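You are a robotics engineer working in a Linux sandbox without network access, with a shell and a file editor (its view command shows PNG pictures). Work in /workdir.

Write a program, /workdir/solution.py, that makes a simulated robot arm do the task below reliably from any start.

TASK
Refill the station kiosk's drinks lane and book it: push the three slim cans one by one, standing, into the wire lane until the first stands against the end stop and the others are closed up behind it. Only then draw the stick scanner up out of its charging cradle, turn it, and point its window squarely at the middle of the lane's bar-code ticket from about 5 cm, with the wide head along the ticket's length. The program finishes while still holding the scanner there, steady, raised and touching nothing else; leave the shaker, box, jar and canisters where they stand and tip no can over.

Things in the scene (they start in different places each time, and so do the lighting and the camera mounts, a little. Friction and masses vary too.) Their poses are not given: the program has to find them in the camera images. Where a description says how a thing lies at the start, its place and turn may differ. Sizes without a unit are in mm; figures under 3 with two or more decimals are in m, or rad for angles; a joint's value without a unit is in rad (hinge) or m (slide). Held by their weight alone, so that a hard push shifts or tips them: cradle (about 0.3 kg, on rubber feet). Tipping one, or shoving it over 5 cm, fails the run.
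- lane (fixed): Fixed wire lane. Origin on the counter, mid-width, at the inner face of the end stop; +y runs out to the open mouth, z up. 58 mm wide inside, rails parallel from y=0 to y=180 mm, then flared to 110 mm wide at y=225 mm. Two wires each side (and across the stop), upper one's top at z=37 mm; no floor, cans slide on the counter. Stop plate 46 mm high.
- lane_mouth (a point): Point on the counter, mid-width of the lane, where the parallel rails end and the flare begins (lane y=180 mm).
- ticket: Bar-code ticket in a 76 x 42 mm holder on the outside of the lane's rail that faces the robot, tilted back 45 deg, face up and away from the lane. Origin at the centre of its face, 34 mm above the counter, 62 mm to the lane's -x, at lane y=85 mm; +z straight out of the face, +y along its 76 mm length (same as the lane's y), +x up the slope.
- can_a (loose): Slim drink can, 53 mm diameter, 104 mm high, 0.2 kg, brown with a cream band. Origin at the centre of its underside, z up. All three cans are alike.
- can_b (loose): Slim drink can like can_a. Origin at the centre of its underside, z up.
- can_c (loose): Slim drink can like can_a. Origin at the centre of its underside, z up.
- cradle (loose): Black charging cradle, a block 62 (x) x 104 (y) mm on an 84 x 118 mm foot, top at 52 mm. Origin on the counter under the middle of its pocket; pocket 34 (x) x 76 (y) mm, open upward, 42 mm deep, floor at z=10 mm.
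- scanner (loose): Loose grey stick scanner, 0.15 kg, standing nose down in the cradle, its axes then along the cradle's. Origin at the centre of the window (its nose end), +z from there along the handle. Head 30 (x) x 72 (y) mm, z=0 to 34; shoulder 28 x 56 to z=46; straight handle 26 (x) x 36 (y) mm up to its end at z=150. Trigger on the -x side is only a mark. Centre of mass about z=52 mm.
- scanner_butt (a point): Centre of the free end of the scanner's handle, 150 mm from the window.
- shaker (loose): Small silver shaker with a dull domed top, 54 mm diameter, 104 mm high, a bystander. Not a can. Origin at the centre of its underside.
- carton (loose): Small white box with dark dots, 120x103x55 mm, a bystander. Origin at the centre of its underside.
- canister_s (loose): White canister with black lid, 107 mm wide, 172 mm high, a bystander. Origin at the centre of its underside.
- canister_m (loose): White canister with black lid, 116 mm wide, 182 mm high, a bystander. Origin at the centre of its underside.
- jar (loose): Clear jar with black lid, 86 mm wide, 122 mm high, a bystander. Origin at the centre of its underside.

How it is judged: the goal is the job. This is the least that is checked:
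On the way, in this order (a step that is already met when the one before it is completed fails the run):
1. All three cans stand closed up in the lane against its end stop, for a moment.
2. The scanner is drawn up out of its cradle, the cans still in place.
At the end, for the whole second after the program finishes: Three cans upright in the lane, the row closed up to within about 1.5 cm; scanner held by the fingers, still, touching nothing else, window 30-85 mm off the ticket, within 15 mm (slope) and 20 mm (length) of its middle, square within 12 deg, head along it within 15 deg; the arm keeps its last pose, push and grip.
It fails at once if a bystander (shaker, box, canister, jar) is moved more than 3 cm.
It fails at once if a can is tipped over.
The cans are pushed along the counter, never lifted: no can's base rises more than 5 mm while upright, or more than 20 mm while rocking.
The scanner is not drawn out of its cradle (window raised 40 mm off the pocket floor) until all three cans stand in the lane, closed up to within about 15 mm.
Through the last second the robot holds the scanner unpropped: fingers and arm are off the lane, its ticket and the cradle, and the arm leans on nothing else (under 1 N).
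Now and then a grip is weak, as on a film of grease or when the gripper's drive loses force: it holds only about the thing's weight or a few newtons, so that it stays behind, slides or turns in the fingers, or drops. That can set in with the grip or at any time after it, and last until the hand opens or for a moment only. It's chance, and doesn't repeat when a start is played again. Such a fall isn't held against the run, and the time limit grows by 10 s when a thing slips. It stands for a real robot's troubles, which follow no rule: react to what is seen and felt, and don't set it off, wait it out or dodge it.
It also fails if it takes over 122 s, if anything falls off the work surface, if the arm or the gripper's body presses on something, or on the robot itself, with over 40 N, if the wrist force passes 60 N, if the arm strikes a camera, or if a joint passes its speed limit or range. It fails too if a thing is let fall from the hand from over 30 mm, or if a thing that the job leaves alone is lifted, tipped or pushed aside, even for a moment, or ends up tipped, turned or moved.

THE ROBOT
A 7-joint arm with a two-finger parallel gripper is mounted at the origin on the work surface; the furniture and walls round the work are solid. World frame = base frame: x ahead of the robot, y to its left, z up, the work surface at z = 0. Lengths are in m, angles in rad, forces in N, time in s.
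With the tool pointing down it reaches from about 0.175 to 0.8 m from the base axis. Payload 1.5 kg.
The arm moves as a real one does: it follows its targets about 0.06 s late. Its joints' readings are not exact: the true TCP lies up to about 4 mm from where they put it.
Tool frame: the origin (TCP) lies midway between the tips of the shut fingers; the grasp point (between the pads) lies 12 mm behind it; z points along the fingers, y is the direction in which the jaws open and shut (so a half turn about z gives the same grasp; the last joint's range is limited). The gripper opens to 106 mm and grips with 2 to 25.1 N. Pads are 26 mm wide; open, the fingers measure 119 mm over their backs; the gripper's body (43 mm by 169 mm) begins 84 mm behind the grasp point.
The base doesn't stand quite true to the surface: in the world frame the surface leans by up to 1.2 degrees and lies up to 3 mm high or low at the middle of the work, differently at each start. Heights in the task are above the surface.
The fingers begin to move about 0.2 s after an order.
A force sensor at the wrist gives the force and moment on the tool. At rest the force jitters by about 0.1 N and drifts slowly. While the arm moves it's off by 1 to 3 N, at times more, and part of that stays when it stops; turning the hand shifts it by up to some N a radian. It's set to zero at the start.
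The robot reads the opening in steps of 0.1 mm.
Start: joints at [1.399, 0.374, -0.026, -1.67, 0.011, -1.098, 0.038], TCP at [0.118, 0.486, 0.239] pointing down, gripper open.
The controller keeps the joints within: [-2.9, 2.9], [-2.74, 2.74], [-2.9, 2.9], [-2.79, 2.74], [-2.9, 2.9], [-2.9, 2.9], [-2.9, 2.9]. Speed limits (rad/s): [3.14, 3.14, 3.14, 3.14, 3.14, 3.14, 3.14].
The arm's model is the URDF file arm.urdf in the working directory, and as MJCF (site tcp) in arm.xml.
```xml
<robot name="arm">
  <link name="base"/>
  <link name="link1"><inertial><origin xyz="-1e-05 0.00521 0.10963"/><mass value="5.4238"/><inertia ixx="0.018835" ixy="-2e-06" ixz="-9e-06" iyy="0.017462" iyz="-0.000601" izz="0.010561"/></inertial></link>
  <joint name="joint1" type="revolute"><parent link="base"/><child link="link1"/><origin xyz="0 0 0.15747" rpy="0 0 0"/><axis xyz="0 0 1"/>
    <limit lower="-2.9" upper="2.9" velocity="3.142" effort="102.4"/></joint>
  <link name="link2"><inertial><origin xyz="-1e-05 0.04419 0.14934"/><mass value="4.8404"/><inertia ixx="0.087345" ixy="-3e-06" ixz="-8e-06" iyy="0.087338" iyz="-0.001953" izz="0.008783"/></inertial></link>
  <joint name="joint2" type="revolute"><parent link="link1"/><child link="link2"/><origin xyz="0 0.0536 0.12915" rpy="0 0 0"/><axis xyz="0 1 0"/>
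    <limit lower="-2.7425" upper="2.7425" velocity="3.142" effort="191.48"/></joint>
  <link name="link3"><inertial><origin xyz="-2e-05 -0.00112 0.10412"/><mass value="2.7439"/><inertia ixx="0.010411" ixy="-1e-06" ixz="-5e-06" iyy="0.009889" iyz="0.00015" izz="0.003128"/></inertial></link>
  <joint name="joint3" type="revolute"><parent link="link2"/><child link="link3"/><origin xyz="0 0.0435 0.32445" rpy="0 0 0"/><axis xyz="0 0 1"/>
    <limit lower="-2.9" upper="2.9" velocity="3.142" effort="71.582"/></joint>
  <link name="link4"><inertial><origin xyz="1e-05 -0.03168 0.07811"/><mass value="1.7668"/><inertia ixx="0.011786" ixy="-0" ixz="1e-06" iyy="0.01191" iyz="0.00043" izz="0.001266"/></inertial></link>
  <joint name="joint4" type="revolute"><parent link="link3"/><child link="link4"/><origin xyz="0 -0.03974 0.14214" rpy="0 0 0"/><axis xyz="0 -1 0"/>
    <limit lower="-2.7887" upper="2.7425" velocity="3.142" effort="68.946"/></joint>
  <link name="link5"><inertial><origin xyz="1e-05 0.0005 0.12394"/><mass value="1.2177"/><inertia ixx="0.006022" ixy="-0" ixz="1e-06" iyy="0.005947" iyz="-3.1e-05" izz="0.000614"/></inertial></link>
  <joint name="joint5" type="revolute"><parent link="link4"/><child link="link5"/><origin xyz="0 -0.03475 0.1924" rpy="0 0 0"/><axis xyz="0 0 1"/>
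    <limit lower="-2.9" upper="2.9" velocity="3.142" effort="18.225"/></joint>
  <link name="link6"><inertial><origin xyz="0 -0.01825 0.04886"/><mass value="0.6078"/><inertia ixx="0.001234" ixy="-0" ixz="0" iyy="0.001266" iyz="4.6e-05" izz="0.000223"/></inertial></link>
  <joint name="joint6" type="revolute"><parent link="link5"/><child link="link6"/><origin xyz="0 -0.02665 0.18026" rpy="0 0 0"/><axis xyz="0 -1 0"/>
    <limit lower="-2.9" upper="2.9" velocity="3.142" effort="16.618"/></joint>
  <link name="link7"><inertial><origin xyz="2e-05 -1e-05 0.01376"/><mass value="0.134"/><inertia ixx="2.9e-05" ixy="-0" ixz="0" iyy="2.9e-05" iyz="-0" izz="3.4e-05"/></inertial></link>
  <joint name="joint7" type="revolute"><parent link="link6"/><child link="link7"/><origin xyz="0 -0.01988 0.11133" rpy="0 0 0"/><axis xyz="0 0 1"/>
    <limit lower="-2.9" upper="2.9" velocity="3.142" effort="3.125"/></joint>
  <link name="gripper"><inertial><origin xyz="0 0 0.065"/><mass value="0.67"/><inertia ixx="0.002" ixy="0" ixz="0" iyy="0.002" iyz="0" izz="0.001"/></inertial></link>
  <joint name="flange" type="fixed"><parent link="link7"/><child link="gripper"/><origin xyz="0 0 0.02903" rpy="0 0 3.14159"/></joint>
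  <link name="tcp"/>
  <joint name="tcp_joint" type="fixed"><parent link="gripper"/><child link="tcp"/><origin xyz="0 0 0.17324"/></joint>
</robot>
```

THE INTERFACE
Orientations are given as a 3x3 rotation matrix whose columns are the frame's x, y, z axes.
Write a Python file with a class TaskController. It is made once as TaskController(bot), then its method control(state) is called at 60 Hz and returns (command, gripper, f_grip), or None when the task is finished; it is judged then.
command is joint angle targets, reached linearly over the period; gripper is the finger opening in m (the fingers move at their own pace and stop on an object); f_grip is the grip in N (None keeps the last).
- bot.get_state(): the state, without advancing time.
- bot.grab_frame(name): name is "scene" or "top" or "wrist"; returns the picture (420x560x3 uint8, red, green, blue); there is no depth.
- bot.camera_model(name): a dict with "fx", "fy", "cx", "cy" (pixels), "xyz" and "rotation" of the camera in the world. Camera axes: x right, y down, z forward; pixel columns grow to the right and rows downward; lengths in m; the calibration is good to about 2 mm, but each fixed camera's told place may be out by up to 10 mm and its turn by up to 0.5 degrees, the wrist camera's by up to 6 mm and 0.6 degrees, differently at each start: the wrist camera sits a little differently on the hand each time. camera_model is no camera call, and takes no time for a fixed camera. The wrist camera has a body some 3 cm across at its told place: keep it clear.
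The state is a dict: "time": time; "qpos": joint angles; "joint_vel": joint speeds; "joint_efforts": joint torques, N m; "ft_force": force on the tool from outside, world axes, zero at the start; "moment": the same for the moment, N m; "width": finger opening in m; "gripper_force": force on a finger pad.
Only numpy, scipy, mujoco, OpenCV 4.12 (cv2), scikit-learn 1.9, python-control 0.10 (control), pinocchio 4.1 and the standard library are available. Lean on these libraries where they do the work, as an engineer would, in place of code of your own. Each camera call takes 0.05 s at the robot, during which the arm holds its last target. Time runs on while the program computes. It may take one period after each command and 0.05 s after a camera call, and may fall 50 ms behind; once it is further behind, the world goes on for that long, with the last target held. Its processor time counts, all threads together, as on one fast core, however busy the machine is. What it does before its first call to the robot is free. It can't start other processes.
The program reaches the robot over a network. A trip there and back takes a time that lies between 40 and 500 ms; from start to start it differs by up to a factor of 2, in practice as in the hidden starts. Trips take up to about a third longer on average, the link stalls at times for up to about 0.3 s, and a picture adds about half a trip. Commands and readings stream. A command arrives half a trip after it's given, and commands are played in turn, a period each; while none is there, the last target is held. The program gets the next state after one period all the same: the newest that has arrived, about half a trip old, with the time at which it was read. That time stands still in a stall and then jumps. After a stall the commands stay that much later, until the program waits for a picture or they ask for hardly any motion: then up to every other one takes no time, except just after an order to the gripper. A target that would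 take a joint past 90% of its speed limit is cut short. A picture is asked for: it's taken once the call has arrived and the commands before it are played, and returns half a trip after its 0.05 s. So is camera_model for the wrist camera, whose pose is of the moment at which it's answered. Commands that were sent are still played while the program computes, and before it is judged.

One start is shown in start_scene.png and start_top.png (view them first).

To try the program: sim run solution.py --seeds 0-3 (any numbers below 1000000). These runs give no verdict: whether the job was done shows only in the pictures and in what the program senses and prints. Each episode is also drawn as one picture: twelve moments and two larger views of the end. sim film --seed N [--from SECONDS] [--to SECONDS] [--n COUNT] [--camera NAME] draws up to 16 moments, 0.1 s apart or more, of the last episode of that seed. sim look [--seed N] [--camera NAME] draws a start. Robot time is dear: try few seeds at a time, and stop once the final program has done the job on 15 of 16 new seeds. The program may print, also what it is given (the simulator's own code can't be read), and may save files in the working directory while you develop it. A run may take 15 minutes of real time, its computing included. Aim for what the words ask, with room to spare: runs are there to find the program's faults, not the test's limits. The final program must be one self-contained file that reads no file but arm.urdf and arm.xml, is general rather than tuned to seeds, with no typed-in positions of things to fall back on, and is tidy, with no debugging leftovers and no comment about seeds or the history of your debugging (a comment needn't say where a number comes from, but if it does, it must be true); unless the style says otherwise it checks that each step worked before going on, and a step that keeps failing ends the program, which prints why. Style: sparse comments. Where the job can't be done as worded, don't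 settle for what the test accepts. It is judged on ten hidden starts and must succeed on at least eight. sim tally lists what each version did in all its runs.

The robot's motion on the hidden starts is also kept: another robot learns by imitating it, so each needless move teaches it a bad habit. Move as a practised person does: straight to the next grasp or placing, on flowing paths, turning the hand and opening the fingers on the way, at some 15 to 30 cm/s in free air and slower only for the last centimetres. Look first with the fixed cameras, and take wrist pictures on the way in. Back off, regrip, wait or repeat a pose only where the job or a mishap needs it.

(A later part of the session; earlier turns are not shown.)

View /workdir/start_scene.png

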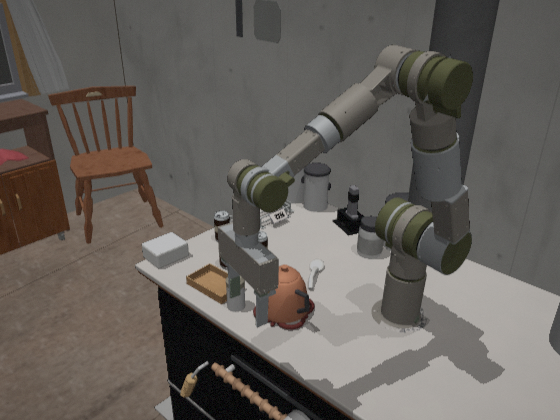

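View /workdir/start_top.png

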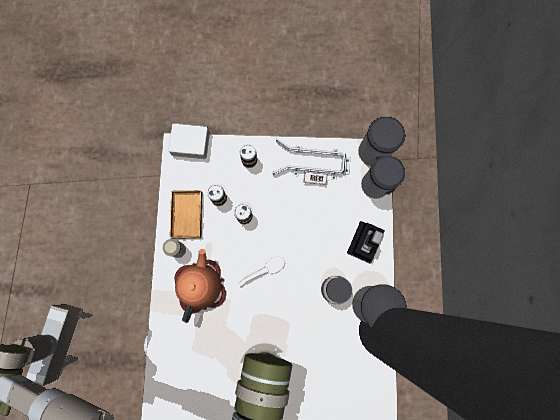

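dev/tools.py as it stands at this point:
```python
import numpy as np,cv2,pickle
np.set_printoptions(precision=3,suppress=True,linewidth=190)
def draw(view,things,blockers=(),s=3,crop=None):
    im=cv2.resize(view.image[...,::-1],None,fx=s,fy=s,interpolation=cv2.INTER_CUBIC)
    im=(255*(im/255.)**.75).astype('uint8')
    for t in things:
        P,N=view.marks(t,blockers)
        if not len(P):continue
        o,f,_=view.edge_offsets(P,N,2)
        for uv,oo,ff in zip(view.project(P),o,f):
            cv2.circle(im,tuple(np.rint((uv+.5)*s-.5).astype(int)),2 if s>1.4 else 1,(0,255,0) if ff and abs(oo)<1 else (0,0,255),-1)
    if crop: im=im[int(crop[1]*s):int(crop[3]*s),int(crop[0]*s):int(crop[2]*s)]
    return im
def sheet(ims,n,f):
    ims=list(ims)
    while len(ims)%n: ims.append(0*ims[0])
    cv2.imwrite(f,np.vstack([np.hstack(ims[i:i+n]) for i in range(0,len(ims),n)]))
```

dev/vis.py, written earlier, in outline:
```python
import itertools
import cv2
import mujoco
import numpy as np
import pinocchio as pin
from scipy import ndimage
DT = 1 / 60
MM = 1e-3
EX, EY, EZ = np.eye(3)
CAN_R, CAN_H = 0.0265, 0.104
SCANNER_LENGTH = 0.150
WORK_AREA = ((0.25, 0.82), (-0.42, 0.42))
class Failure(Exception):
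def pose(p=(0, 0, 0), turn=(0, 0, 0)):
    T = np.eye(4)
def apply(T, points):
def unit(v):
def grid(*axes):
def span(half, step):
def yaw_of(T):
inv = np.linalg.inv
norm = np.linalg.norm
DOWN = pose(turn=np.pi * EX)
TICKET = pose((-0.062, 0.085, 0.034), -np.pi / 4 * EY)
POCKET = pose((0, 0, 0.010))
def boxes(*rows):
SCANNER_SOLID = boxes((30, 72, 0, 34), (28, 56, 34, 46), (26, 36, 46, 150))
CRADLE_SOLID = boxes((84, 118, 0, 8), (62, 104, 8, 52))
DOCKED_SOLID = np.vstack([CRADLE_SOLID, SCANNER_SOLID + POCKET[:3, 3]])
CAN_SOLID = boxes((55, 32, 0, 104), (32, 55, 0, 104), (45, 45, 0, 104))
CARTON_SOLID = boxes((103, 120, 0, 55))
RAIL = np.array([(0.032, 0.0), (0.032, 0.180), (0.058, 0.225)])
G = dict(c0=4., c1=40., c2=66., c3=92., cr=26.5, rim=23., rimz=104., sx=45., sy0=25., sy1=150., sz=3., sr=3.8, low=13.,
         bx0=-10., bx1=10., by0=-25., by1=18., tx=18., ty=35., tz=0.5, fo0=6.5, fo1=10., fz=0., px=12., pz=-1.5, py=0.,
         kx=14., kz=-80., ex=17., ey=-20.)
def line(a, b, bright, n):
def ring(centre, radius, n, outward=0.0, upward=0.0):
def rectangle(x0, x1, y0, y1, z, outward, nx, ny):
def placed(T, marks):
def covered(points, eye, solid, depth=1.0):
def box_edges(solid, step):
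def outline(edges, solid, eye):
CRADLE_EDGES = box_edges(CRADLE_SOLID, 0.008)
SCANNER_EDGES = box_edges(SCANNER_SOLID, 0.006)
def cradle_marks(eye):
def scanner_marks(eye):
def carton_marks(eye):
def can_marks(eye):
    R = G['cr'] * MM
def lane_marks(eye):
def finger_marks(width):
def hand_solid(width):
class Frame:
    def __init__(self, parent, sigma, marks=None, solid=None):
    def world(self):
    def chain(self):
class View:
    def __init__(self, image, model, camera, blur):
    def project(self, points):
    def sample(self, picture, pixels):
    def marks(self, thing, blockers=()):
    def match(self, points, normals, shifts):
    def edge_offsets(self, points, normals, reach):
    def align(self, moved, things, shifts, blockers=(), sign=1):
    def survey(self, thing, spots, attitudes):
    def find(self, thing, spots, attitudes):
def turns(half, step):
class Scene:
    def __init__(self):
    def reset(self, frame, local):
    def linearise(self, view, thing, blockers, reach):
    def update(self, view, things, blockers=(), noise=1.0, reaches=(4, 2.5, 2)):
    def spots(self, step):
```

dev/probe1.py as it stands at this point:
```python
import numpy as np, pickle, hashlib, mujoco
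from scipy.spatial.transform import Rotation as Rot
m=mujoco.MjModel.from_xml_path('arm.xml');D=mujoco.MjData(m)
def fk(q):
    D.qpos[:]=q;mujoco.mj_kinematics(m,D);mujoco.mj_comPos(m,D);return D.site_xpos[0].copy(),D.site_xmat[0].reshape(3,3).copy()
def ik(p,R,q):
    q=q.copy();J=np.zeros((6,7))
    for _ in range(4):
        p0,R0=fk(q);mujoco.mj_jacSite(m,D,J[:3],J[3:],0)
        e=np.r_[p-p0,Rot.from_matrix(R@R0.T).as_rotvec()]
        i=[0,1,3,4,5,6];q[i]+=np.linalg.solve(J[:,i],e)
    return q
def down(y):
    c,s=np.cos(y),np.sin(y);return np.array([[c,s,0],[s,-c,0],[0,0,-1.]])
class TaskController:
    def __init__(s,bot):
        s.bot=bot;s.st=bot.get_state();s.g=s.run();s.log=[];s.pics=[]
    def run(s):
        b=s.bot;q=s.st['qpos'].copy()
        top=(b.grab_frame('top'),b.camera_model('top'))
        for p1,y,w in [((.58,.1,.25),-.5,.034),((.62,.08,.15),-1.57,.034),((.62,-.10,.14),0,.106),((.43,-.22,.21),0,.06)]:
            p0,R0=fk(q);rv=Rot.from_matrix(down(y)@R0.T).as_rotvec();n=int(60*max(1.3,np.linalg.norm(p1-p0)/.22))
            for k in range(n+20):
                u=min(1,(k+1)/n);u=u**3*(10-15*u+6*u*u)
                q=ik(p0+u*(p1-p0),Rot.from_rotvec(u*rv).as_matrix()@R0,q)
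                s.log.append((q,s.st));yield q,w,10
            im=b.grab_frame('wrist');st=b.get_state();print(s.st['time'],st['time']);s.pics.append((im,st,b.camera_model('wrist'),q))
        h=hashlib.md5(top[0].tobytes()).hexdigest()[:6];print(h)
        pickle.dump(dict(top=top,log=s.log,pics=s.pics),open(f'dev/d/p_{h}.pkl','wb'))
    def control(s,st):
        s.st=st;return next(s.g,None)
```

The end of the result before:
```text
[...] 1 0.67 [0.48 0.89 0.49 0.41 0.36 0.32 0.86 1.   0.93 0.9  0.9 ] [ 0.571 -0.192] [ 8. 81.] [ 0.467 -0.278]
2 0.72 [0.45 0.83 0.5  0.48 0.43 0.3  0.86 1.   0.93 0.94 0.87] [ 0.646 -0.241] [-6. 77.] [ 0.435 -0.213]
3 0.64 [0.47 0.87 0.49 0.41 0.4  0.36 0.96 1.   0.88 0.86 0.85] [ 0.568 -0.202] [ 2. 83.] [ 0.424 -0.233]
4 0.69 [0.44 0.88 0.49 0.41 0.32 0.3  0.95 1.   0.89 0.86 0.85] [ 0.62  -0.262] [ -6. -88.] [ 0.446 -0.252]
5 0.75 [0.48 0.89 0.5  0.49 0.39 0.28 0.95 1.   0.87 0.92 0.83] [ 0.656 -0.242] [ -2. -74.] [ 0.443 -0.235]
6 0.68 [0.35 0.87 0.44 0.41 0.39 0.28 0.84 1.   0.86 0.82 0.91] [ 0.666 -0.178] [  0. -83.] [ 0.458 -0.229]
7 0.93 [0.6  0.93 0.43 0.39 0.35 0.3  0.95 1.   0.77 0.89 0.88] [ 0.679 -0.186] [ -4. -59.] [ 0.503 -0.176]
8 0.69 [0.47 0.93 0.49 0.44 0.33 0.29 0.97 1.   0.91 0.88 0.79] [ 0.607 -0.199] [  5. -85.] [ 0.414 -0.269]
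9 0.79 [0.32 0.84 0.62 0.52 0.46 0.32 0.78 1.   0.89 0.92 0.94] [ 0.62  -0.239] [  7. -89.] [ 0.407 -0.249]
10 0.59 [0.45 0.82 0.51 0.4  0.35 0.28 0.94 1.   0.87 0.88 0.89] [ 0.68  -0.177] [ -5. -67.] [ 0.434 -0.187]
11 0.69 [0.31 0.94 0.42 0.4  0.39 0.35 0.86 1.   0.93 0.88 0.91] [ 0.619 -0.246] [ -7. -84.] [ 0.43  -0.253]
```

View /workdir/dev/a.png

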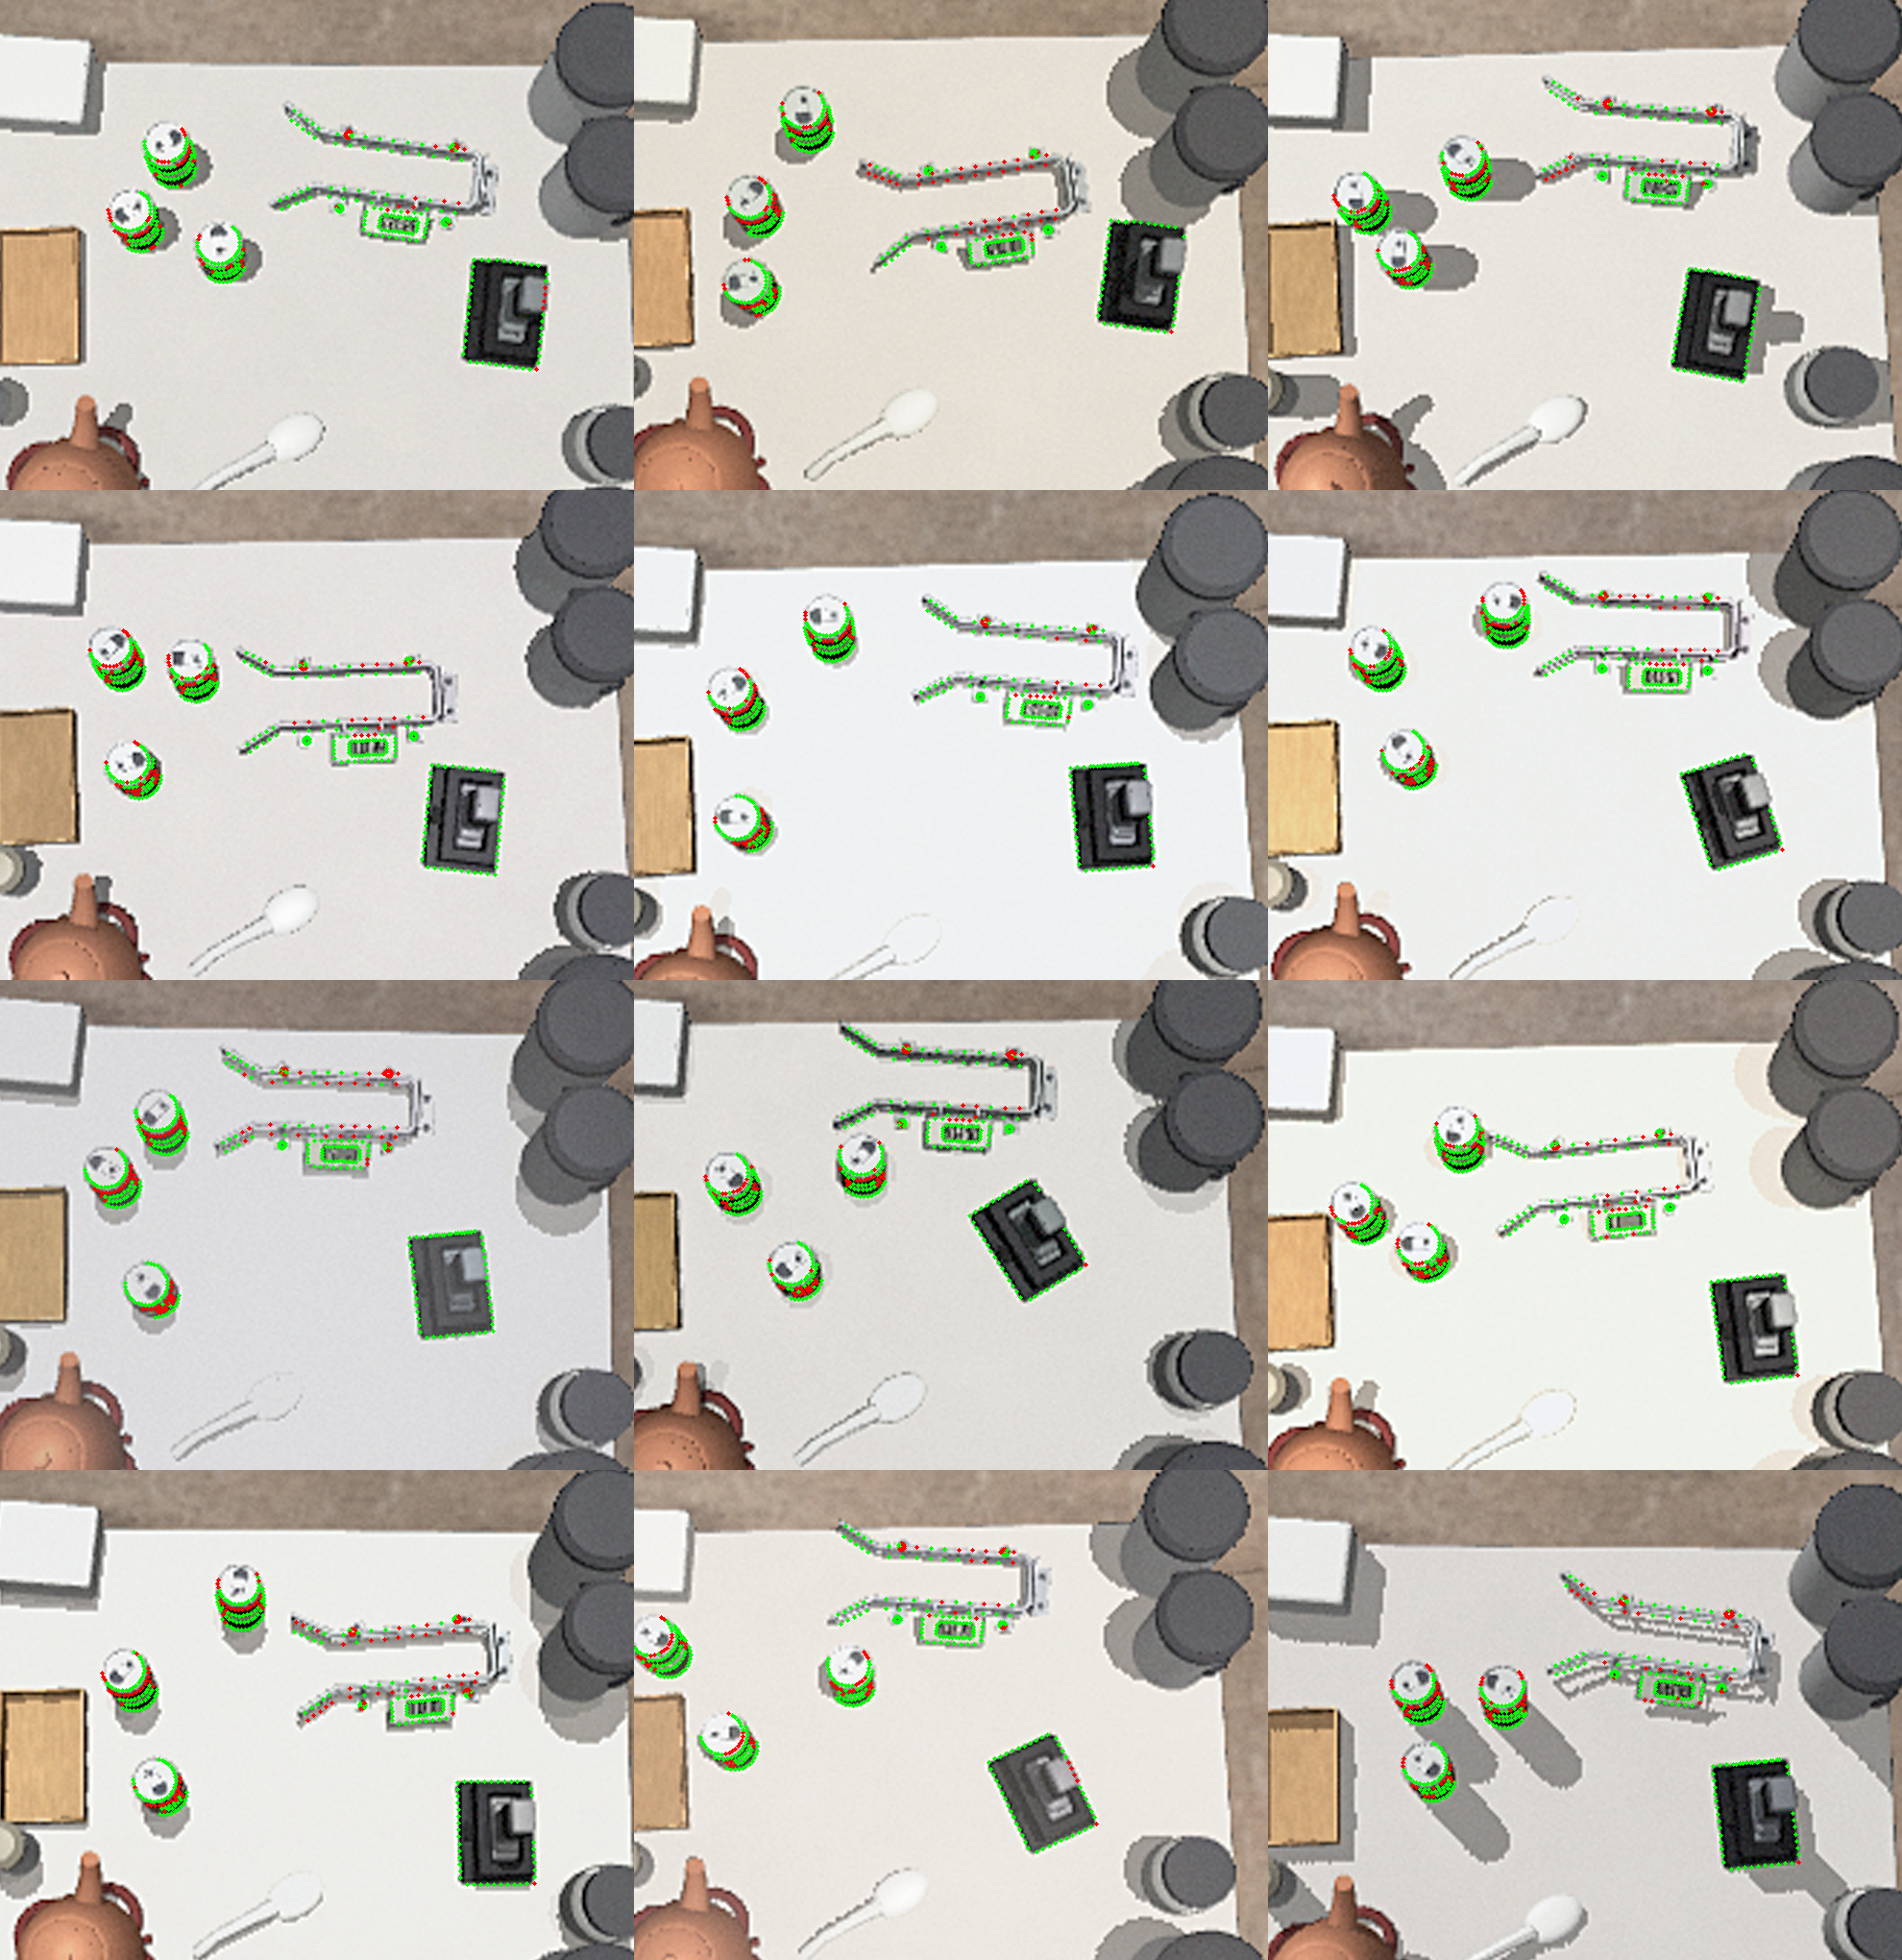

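```bash
cd /workdir; python - <<'E'
s=open('dev/probe1.py').read()
s=s.replace("for p1,y,w in [((.58,.1,.25),-.5,.034),((.62,.08,.15),-1.57,.034),((.62,-.10,.14),0,.106),((.43,-.22,.21),0,.06)]:",
"for p1,y,w,t in [((.53,.04,.25),0,.032,.15),((.58,.06,.14),.9,.032,.07),((.60,-.03,.2),-.6,.032,0),((.60,-.1,.14),-1.6,.032,0),((.47,-.14,.2),-.1,.06,.2)]:")
s=s.replace("down(y)@R0.T","down(y)@Rot.from_rotvec([0,t,0]).as_matrix()@R0.T").replace("dev/d/p_","dev/d/c_")
open('dev/probe2.py','w').write(s)
E
sim run dev/probe2.py --seeds 8-9;sim run dev/probe2.py --seeds 0-1
cat > dev/cal.py <<'E'
import sys,time,glob;sys.path.insert(0,'dev')
from tools import *
from vis import *
from probe1 import fk
def T_(p,R):
    T=pose(p);T[:3,:3]=R;return T
def load(f,show=True):
    d=pickle.load(open(f,'rb'))
    S=Scene();im,c=d['top'];S.top.local=T_(c['xyz'],c['rotation'])
    v=View(im,c,S.top,1.0);S.discover(v);views=[];o=[]
    for k,(im,st,c,q) in enumerate(d['pics']):
        t=time.process_time()
        H=T_(*fk(st['qpos']));S.reset(S.hand,H);w=st['width']
        S.hand.marks=lambda e,w=w:finger_marks(w);S.hand.solid=hand_solid(w)
        things=[S.lane,S.cradle,*S.cans];bl=[S.hand,*things]
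        v=View(im,c,S.wrist,1.5);a=b=0
        if k==0:
            S.W0=S.wrist.local=inv(H)@T_(c['xyz'],c['rotation'])
            a=v.align(S.wrist,[S.hand],grid(*[span(.008,.001)]*3),sign=-1)
            S.update(v,[S.hand])
            b=v.align(S.counter,things,grid(span(.03,.002),span(.03,.002),span(.006,.006)),bl)
        p0=S.lane.world@[0,.18,0,1]
        h=S.update(v,things,bl,1.5,(6,4,2.5,2))
        if show:print(f[-10:],k,'%.2f'%(time.process_time()-t),np.round([a,b]+h,2),'mouth',(S.lane.world@[0,.18,0,1]-p0)[:3]*1e3,'hand',(S.hand.local-H)[:3,3]*1e3,'cam',(S.wrist.local-S.W0)[:3,3]*1e3,np.degrees(pin.log3((inv(S.W0)@S.wrist.local)[:3,:3])))
        views.append((v,H,S.hand.local,w));o.append(draw(v,bl,bl,1.3))
    return S,views,o
if __name__=='__main__':
    O=[]
    for f in sorted(glob.glob('dev/d/c_*')):O+=load(f)[2]
    sheet(O[:5]+O[5::5]+[O[9]],3,'dev/a.png')
E
OPENBLAS_NUM_THREADS=1 python dev/cal.py
```

View /workdir/dev/a.png

```text
seed 8: ran (13.64 s)
  peaks (forces smoothed over 0.04 s; joint_speed as a share of its limit): {'wrist_N': 3.94, 'joint_speed': 0.76}
  printed:
    3.3167 3.6417
    5.4417 5.75
    7.5417 7.8667
    9.6667 9.9667
    11.775 12.0917
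    a5b900
seed 9: ran (15.33 s)
  peaks (forces smoothed over 0.04 s; joint_speed as a share of its limit): {'wrist_N': 1.54, 'joint_speed': 0.76}
  printed:
    3.425 3.9
    5.8333 6.3167
    8.2667 8.7667
    10.6917 11.175
    13.1167 13.5917
    dddb36
seed 8 drawn, picture: /workdir/pics/film_16_8.png
seed 9 drawn, picture: /workdir/pics/film_16_9.png
2 run
seed 0: ran (15.0 s)
  peaks (forces smoothed over 0.04 s; joint_speed as a share of its limit): {'wrist_N': 1.6, 'joint_speed': 0.76}
  printed:
    3.4083 3.8583
    5.7583 6.2167
    8.125 8.5667
    10.4667 10.95
    12.8417 13.3
    3b4f6f
seed 1: ran (13.57 s)
  peaks (forces smoothed over 0.04 s; joint_speed as a share of its limit): {'wrist_N': 1.42, 'joint_speed': 0.76}
  printed:
    3.2917 3.5917
    5.4 5.7
    7.4917 7.8
    9.6083 9.925
    11.7167 12.0167
    186f1b
seed 0 drawn, picture: /workdir/pics/film_18_0.png
seed 1 drawn, picture: /workdir/pics/film_18_1.png
2 run
186f1b.pkl 0 0.08 [0.5  0.48 0.76 0.94 0.89 0.86 0.72] mouth [ 2.453  0.502 -0.069] hand [-0.011 -0.003 -0.006] cam [2.698 3.994 3.605] [0.05  0.19  0.236]
186f1b.pkl 1 0.04 [0.   0.   0.8  0.   0.71 0.77 0.88] mouth [0.145 0.252 0.593] hand [-0.019 -0.096 -0.129] cam [2.677 4.011 3.618] [0.055 0.183 0.238]
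186f1b.pkl 2 0.05 [0.   0.   0.74 0.93 0.76 0.75 0.3 ] mouth [ 0.156 -0.083 -0.292] hand [-0.147  0.096  0.059] cam [2.621 3.981 3.613] [0.085 0.193 0.225]
186f1b.pkl 3 0.04 [0.   0.   0.73 0.   0.73 0.   0.  ] mouth [ 0.244  0.068 -0.052] hand [-0.027 -0.114 -0.054] cam [2.529 3.982 3.59 ] [0.139 0.188 0.218]
186f1b.pkl 4 0.04 [0.   0.   0.77 0.8  0.62 0.   0.  ] mouth [ 0.117 -0.043  0.122] hand [-0.586  0.13  -0.007] cam [2.595 3.911 3.568] [0.115 0.203 0.164]
3b4f6f.pkl 0 0.07 [0.64 0.51 0.61 1.   0.89 0.76 0.86] mouth [ 1.955 -0.146 -0.977] hand [-0.002  0.027 -0.037] cam [ 3.669 -2.534  4.589] [0.035 0.383 0.398]
3b4f6f.pkl 1 0.03 [0.   0.   0.47 0.   0.52 0.77 0.79] mouth [-0.612 -0.224 -0.522] hand [ 0.221 -0.114  0.012] cam [ 3.787 -2.635  4.6  ] [-0.027  0.424  0.379]
3b4f6f.pkl 2 0.04 [0.   0.   0.59 0.81 0.76 0.82 0.82] mouth [0.609 0.772 1.104] hand [-0.011 -0.712 -0.422] cam [ 3.612 -2.78   4.528] [0.089 0.481 0.344]
3b4f6f.pkl 3 0.03 [0.   0.   0.57 0.88 0.   0.   0.  ] mouth [0.372 0.534 0.683] hand [-0.136 -0.571 -0.201] cam [ 3.489 -2.775  4.493] [0.164 0.475 0.335]
3b4f6f.pkl 4 0.04 [0.   0.   0.59 0.78 0.   0.   0.76] mouth [0.117 0.245 0.791] hand [-1.05  -0.346 -0.561] cam [ 3.67  -2.943  4.505] [0.073 0.532 0.278]
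a5b900.pkl 0 0.11 [0.74 0.55 0.77 0.88 0.89 0.83 0.84] mouth [ 1.863  0.198 -0.924] hand [-0.007  0.007  0.011] cam [2.462 2.411 3.715] [-0.216 -0.153 -0.234]
a5b900.pkl 1 0.05 [0.   0.   0.57 0.   0.65 0.69 0.72] mouth [ 0.556 -0.016  0.233] hand [-0.028 -0.075 -0.173] cam [2.338 2.422 3.715] [-0.156 -0.158 -0.235]
a5b900.pkl 2 0.05 [0.   0.   0.75 0.64 0.79 0.77 0.79] mouth [0.728 0.464 0.405] hand [-0.167 -0.274 -0.245] cam [2.094 2.325 3.649] [-0.015 -0.127 -0.279]
a5b900.pkl 3 0.05 [0.   0.   0.67 0.5  0.5  0.   0.  ] mouth [0.449 0.224 0.379] hand [-0.201 -0.351 -0.212] cam [1.983 2.27  3.573] [ 0.063 -0.116 -0.325]
a5b900.pkl 4 0.05 [0.   0.   0.66 0.77 0.71 0.   0.6 ] mouth [0.065 0.03  0.261] hand [-0.428  0.027 -0.11 ] cam [2.066 2.205 3.517] [ 0.034 -0.107 -0.387]
dddb36.pkl 0 0.09 [0.59 0.38 0.49 0.85 0.86 0.83 0.9 ] mouth [ 1.093  0.724 -2.006] hand [-0.008 -0.     0.04 ] cam [ 0.832 -2.276  4.651] [-0.05   0.028  0.004]
dddb36.pkl 1 0.05 [0.   0.   0.34 0.   0.73 0.79 0.92] mouth [-1.797  0.235 -0.376] hand [ 0.306 -0.267  0.015] cam [ 1.273 -2.296  4.724] [-0.304  0.037 -0.003]
dddb36.pkl 2 0.05 [0.   0.   0.48 0.6  0.8  0.88 0.86] mouth [0.107 0.215 0.122] hand [-0.058 -0.242 -0.096] cam [ 1.268 -2.277  4.702] [-0.292  0.028 -0.008]
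dddb36.pkl 3 0.04 [0.   0.   0.36 0.62 0.9  0.   0.  ] mouth [0.513 0.091 0.101] hand [-0.203 -0.283  0.008] cam [ 1.17  -2.312  4.663] [-0.227  0.038 -0.025]
dddb36.pkl 4 0.04 [0.   0.   0.51 0.59 1.   0.   0.  ] mouth [0.187 0.12  0.401] hand [-0.668 -0.228 -0.27 ] cam [ 1.277 -2.409  4.665] [-0.283  0.07  -0.065]
```

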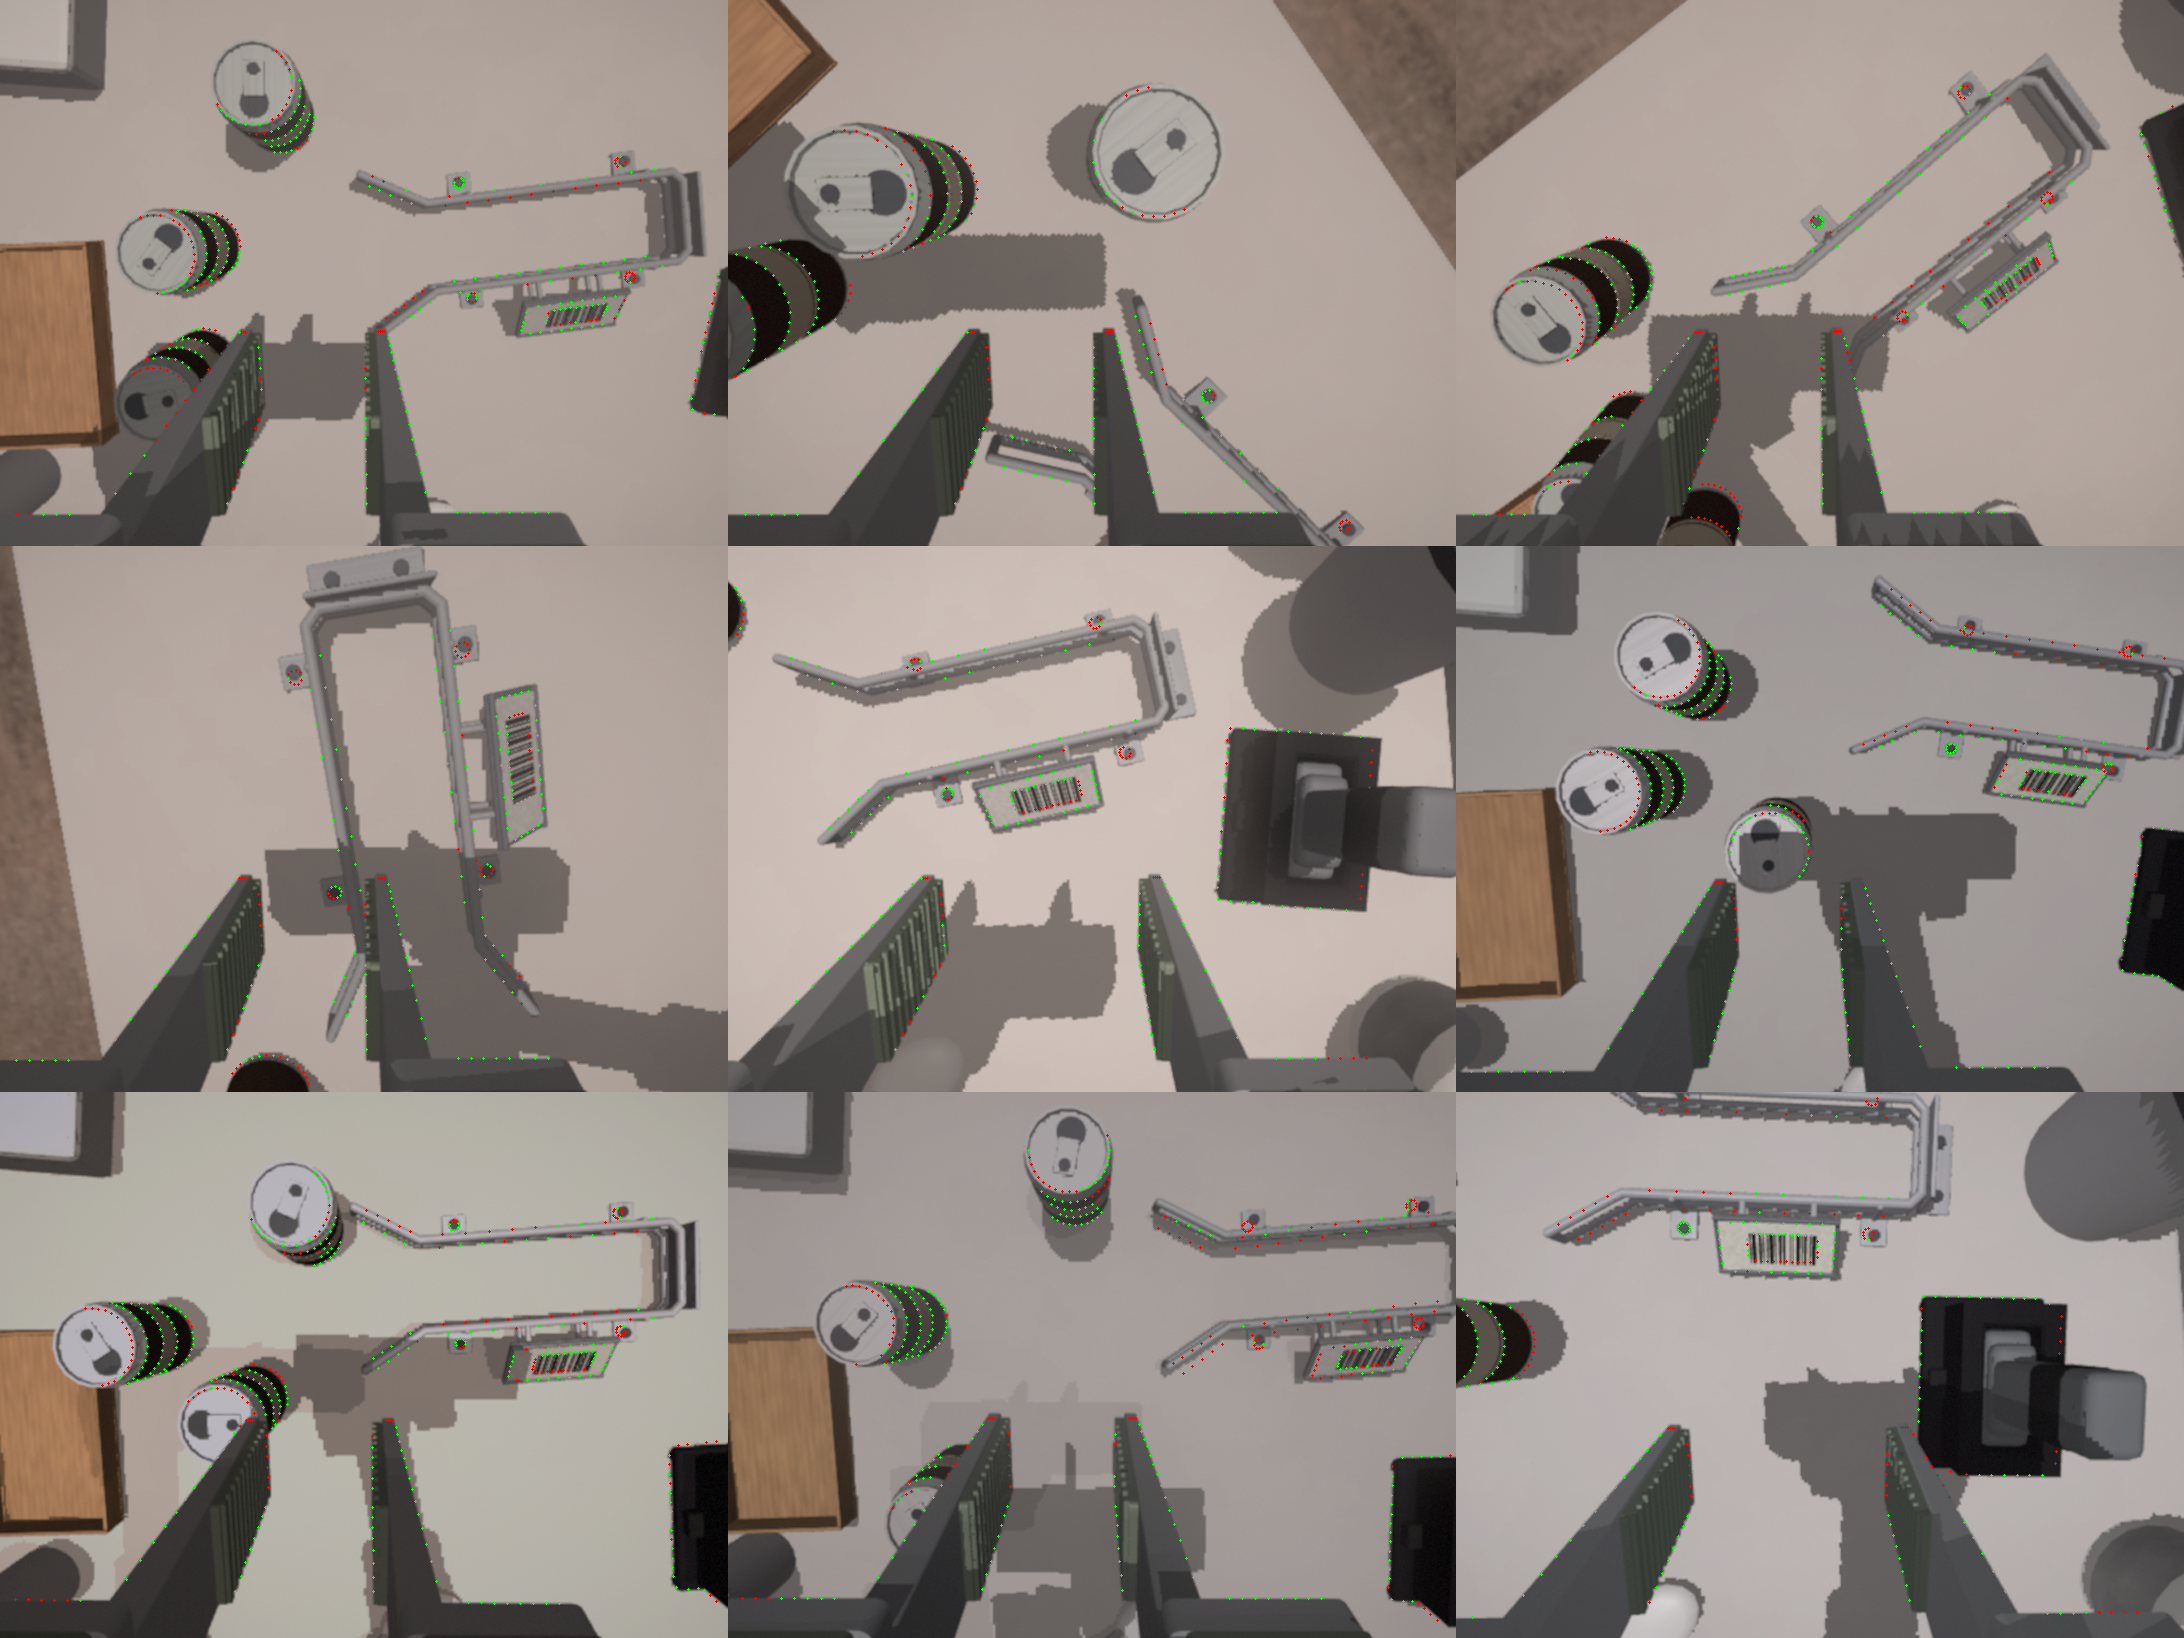

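```bash
cd /workdir; cat > dev/ba.py <<'E'
from cal import *
import vis
G.update(sy0=23.,sy1=150.)
LENS=dict(k1=0.,f=0.,cx=0.,cy=0.)
def project(self,points):
    Q=apply(inv(self.camera.world),points);x=Q[...,:2]/np.maximum(Q[...,2:],1e-6);c=self.K[:2,2]
    if self.camera.parent: x=x*(1+LENS['f']+LENS['k1']*np.minimum((x*x).sum(-1,keepdims=True),1));c=c+(LENS['cx'],LENS['cy'])
    return x*self.K[0,0]+c
View.project=project
sets=[load(f,False)[:2] for f in sorted(glob.glob('dev/d/[cp]_*'))]
keys=[k for k in G if k not in('ex','ey')];lk=sys.argv[1].split(',') if len(sys.argv)>1 else []
ls=dict(k1=.05,f=.02,cx=3,cy=3)
G0=dict(G);ng=len(keys)+len(lk)
acc=[np.zeros(len(S.cov)+6*len(v)) for S,v in sets];hands=[[x[1].copy() for x in v] for S,v in sets]
for (S,_),a in zip(sets,acc):
    D=inv(S.W0)@S.wrist.local;a[S.slot[S.wrist]]=np.r_[D[:3,3],pin.log3(D[:3,:3])]
for it,reach in enumerate([6,6,5,5,4,4,3,3,3,2.5,2.5,2,2,2,2]):
    N=ng+sum(map(len,acc));A=np.zeros((N,N));b=np.zeros(N);off=ng;allr=[]
    pg=np.r_[[1/2.**2]*len(keys),[1/ls[k]**2 for k in lk]];A[:ng,:ng]+=np.diag(pg);b[:ng]-=pg*np.r_[[G[k]-G0[k] for k in keys],[LENS[k] for k in lk]]
    for (S,views),a,hs in zip(sets,acc,hands):
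        n=len(S.cov);sig=np.concatenate([f.sigma for f in S.slot]+[S.hand.sigma]*len(views));sl=slice(off,off+len(a));A[sl,sl]+=np.diag(1/sig**2);b[sl]-=a/sig**2
        for k,(v,H,_,w) in enumerate(views):
            S.hand.local=hs[k];S.hand.marks=lambda e:finger_marks(w);S.hand.solid=hand_solid(w);bl=[S.hand,S.lane,S.cradle,*S.cans]
            for t in bl:
                J,o,f=S.linearise(v,t,bl,reach)
                if not len(o):continue
                P,Nn=v.marks(t,bl);n2=unit((Nn@v.camera.world[:3,:3])[:,:2]);u0=v.project(P)
                F=np.zeros((len(o),N));F[:,off:off+n]=J;F[:,off+n+6*k:off+n+6*k+6]=J[:,S.slot[S.hand]];F[:,off+12:off+18]=0
                for i,key in enumerate(keys):
                    G[key]+=1e-4;P2,_=v.marks(t,bl);G[key]-=1e-4
                    if len(P2)==len(P):F[:,i]=((v.project(P2)-u0)*n2).sum(1)/1e-4
                for i,key in enumerate(lk):
                    LENS[key]+=1e-4;F[:,len(keys)+i]=((v.project(P)-u0)*n2).sum(1)/1e-4;LENS[key]-=1e-4
                W=f/(1+(o/(reach/3))**2);A+=F.T*W@F;b+=F.T@(W*o);allr+=list(abs(o[f]))
        off+=len(a)
    x=np.linalg.solve(A,b);off=ng
    for i,k in enumerate(keys):G[k]+=x[i]
    for i,k in enumerate(lk):LENS[k]+=x[len(keys)+i]
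    for (S,views),a,hs in zip(sets,acc,hands):
        d=x[off:off+len(a)];a+=d;n=len(S.cov);off+=len(a)
        for f,s in S.slot.items():f.local=f.local@pose(d[s][:3],d[s][3:])
        for k in range(len(views)):hs[k]=hs[k]@pose(d[n+6*k:][:3],d[n+6*k:][3:6])
print(np.median(allr),np.mean(allr),LENS);sd=np.sqrt(np.diag(inv(A)))
print(' '.join(f'{k}={G[k]:.2f}({s:.2f})' for k,s in zip(keys,sd)),sd[len(keys):ng])
for (S,v),a in zip(sets,acc):print(a[18:21]*1e3,np.degrees(a[21:24]),S.counter.local[2,3]*1e3,np.degrees(pin.log3(S.counter.local[:3,:3])),abs(a[len(S.cov):].reshape(-1,6)[:,:3]).max()*1e3)
E
export OPENBLAS_NUM_THREADS=1; (python dev/ba.py > dev/o1 & python dev/ba.py k1,f > dev/o2 & python dev/ba.py k1,f,cx,cy > dev/o3; wait); cat dev/o1 dev/o2 dev/o3
```

```text
0.2216833531856537 0.34046484988623055 {'k1': 0.0, 'f': 0.0, 'cx': 0.0, 'cy': 0.0}
c0=7.92(0.32) c1=40.47(0.29) c2=66.44(0.26) c3=91.73(0.25) cr=26.41(0.04) rim=24.23(0.04) rimz=103.55(0.25) sx=45.98(0.06) sy0=22.05(0.13) sy1=149.90(0.10) sz=3.62(0.23) sr=4.13(0.04) low=7.76(0.37) bx0=-11.80(0.14) bx1=10.23(0.13) by0=-23.98(0.12) by1=15.20(0.12) tx=17.41(0.08) ty=34.89(0.07) tz=-0.11(0.09) fo0=6.19(0.06) fo1=9.69(0.07) fz=1.17(0.72) px=11.88(0.12) pz=-0.70(0.74) py=-0.27(0.03) kx=15.82(0.94) kz=-83.91(1.26) []
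[ 3.862 -2.521  1.738] [0.23  0.151 0.226] -4.166572537980955 [ 0.152  1.051 -0.002] 0.7267700533986056
[-2.748 -3.699  2.571] [0.177 0.463 0.357] 0.006342087435759507 [0.896 0.271 0.   ] 0.6810811014745654
[ 2.22  -1.837  2.203] [ 0.193 -0.139 -0.3  ] -3.6223298083309023 [ 0.136  0.503 -0.   ] 0.6762715377847774
[-2.179 -1.668  3.356] [-0.283 -0.04   0.055] -5.234361397921385 [-0.315  0.881  0.001] 0.5536860657028447
[-0.114  2.754 -3.256] [0.328 0.132 0.393] -0.74737674370634 [-0.171  0.75   0.003] 0.9187872046420595
[-0.804 -4.042 -1.775] [ 0.166 -0.391 -0.186] -5.5782174931060124 [-0.235 -0.339 -0.002] 0.4740698829800026
0.21846811473369598 0.33888455599445355 {'k1': np.float64(0.0038014749486208316), 'f': np.float64(-0.002262188685460192), 'cx': 0.0, 'cy': 0.0}
c0=7.81(0.33) c1=40.32(0.29) c2=66.25(0.28) c3=91.50(0.27) cr=26.41(0.04) rim=24.24(0.04) rimz=103.32(0.28) sx=45.99(0.06) sy0=22.05(0.13) sy1=149.89(0.10) sz=3.60(0.23) sr=4.13(0.04) low=7.78(0.37) bx0=-11.80(0.14) bx1=10.23(0.13) by0=-23.99(0.12) by1=15.17(0.12) tx=17.41(0.08) ty=34.90(0.07) tz=-0.11(0.09) fo0=6.21(0.06) fo1=9.69(0.07) fz=1.18(0.72) px=11.90(0.12) pz=-0.76(0.74) py=-0.26(0.03) kx=15.83(0.94) kz=-83.76(1.26) [0.001 0.002]
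[ 3.853 -2.56   1.984] [0.222 0.15  0.207] -3.9053661793471157 [ 0.15   1.058 -0.002] 0.6937582674007018
[-2.786 -3.755  2.78 ] [0.163 0.473 0.337] 0.221925139756842 [0.898 0.274 0.   ] 0.6476842352234561
[ 2.197 -1.902  2.423] [ 0.178 -0.135 -0.319] -3.3420134706119513 [ 0.14   0.525 -0.   ] 0.6421233565208456
[-2.167 -1.713  3.597] [-0.294 -0.047  0.044] -5.116665919635222 [-0.309  0.887  0.001] 0.5394623784425514
[-0.109  2.707 -2.998] [0.319 0.129 0.386] -0.6162084428725505 [-0.172  0.742  0.003] 0.8928296696004645
[-0.796 -4.098 -1.547] [ 0.152 -0.398 -0.198] -5.313453989363267 [-0.233 -0.326 -0.002] 0.42974424329605776
0.2179698795080185 0.33762842104055235 {'k1': np.float64(0.0032154656246807744), 'f': np.float64(-0.0010021283544559586), 'cx': np.float64(0.7045626477899479), 'cy': np.float64(0.24445305423102107)}
c0=7.74(0.33) c1=40.24(0.30) c2=66.18(0.28) c3=91.46(0.29) cr=26.40(0.05) rim=24.24(0.04) rimz=103.29(0.30) sx=45.97(0.06) sy0=22.04(0.13) sy1=149.88(0.10) sz=3.61(0.23) sr=4.13(0.04) low=7.63(0.37) bx0=-11.80(0.14) bx1=10.23(0.13) by0=-24.01(0.12) by1=15.17(0.12) tx=17.41(0.08) ty=34.90(0.07) tz=-0.10(0.09) fo0=6.21(0.06) fo1=9.70(0.07) fz=1.27(0.73) px=11.90(0.12) pz=-0.71(0.74) py=-0.26(0.03) kx=15.80(0.94) kz=-83.75(1.27) [0.001 0.002 0.332 0.554]
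[ 3.861 -2.574  1.832] [0.196 0.237 0.178] -4.093060765046197 [ 0.131  1.069 -0.002] 0.6252965406999651
[-2.788 -3.751  2.644] [0.143 0.562 0.305] 0.012139261501095499 [0.884 0.274 0.001] 0.6265248323013313
[ 2.196 -1.916  2.273] [ 0.151 -0.043 -0.348] -3.5406357997726943 [ 0.122  0.528 -0.001] 0.6051075994905377
[-2.185 -1.728  3.451] [-0.325  0.048  0.01 ] -5.320877969247314 [-0.322  0.911  0.001] 0.5221314357646598
[-0.065  2.701 -3.16 ] [0.292 0.207 0.377] -0.6605872841599041 [-0.176  0.737  0.003] 0.7722875312908597
[-0.749 -4.099 -1.679] [ 0.127 -0.323 -0.213] -5.445037792076288 [-0.224 -0.343 -0.002] 0.32305464759599223
```

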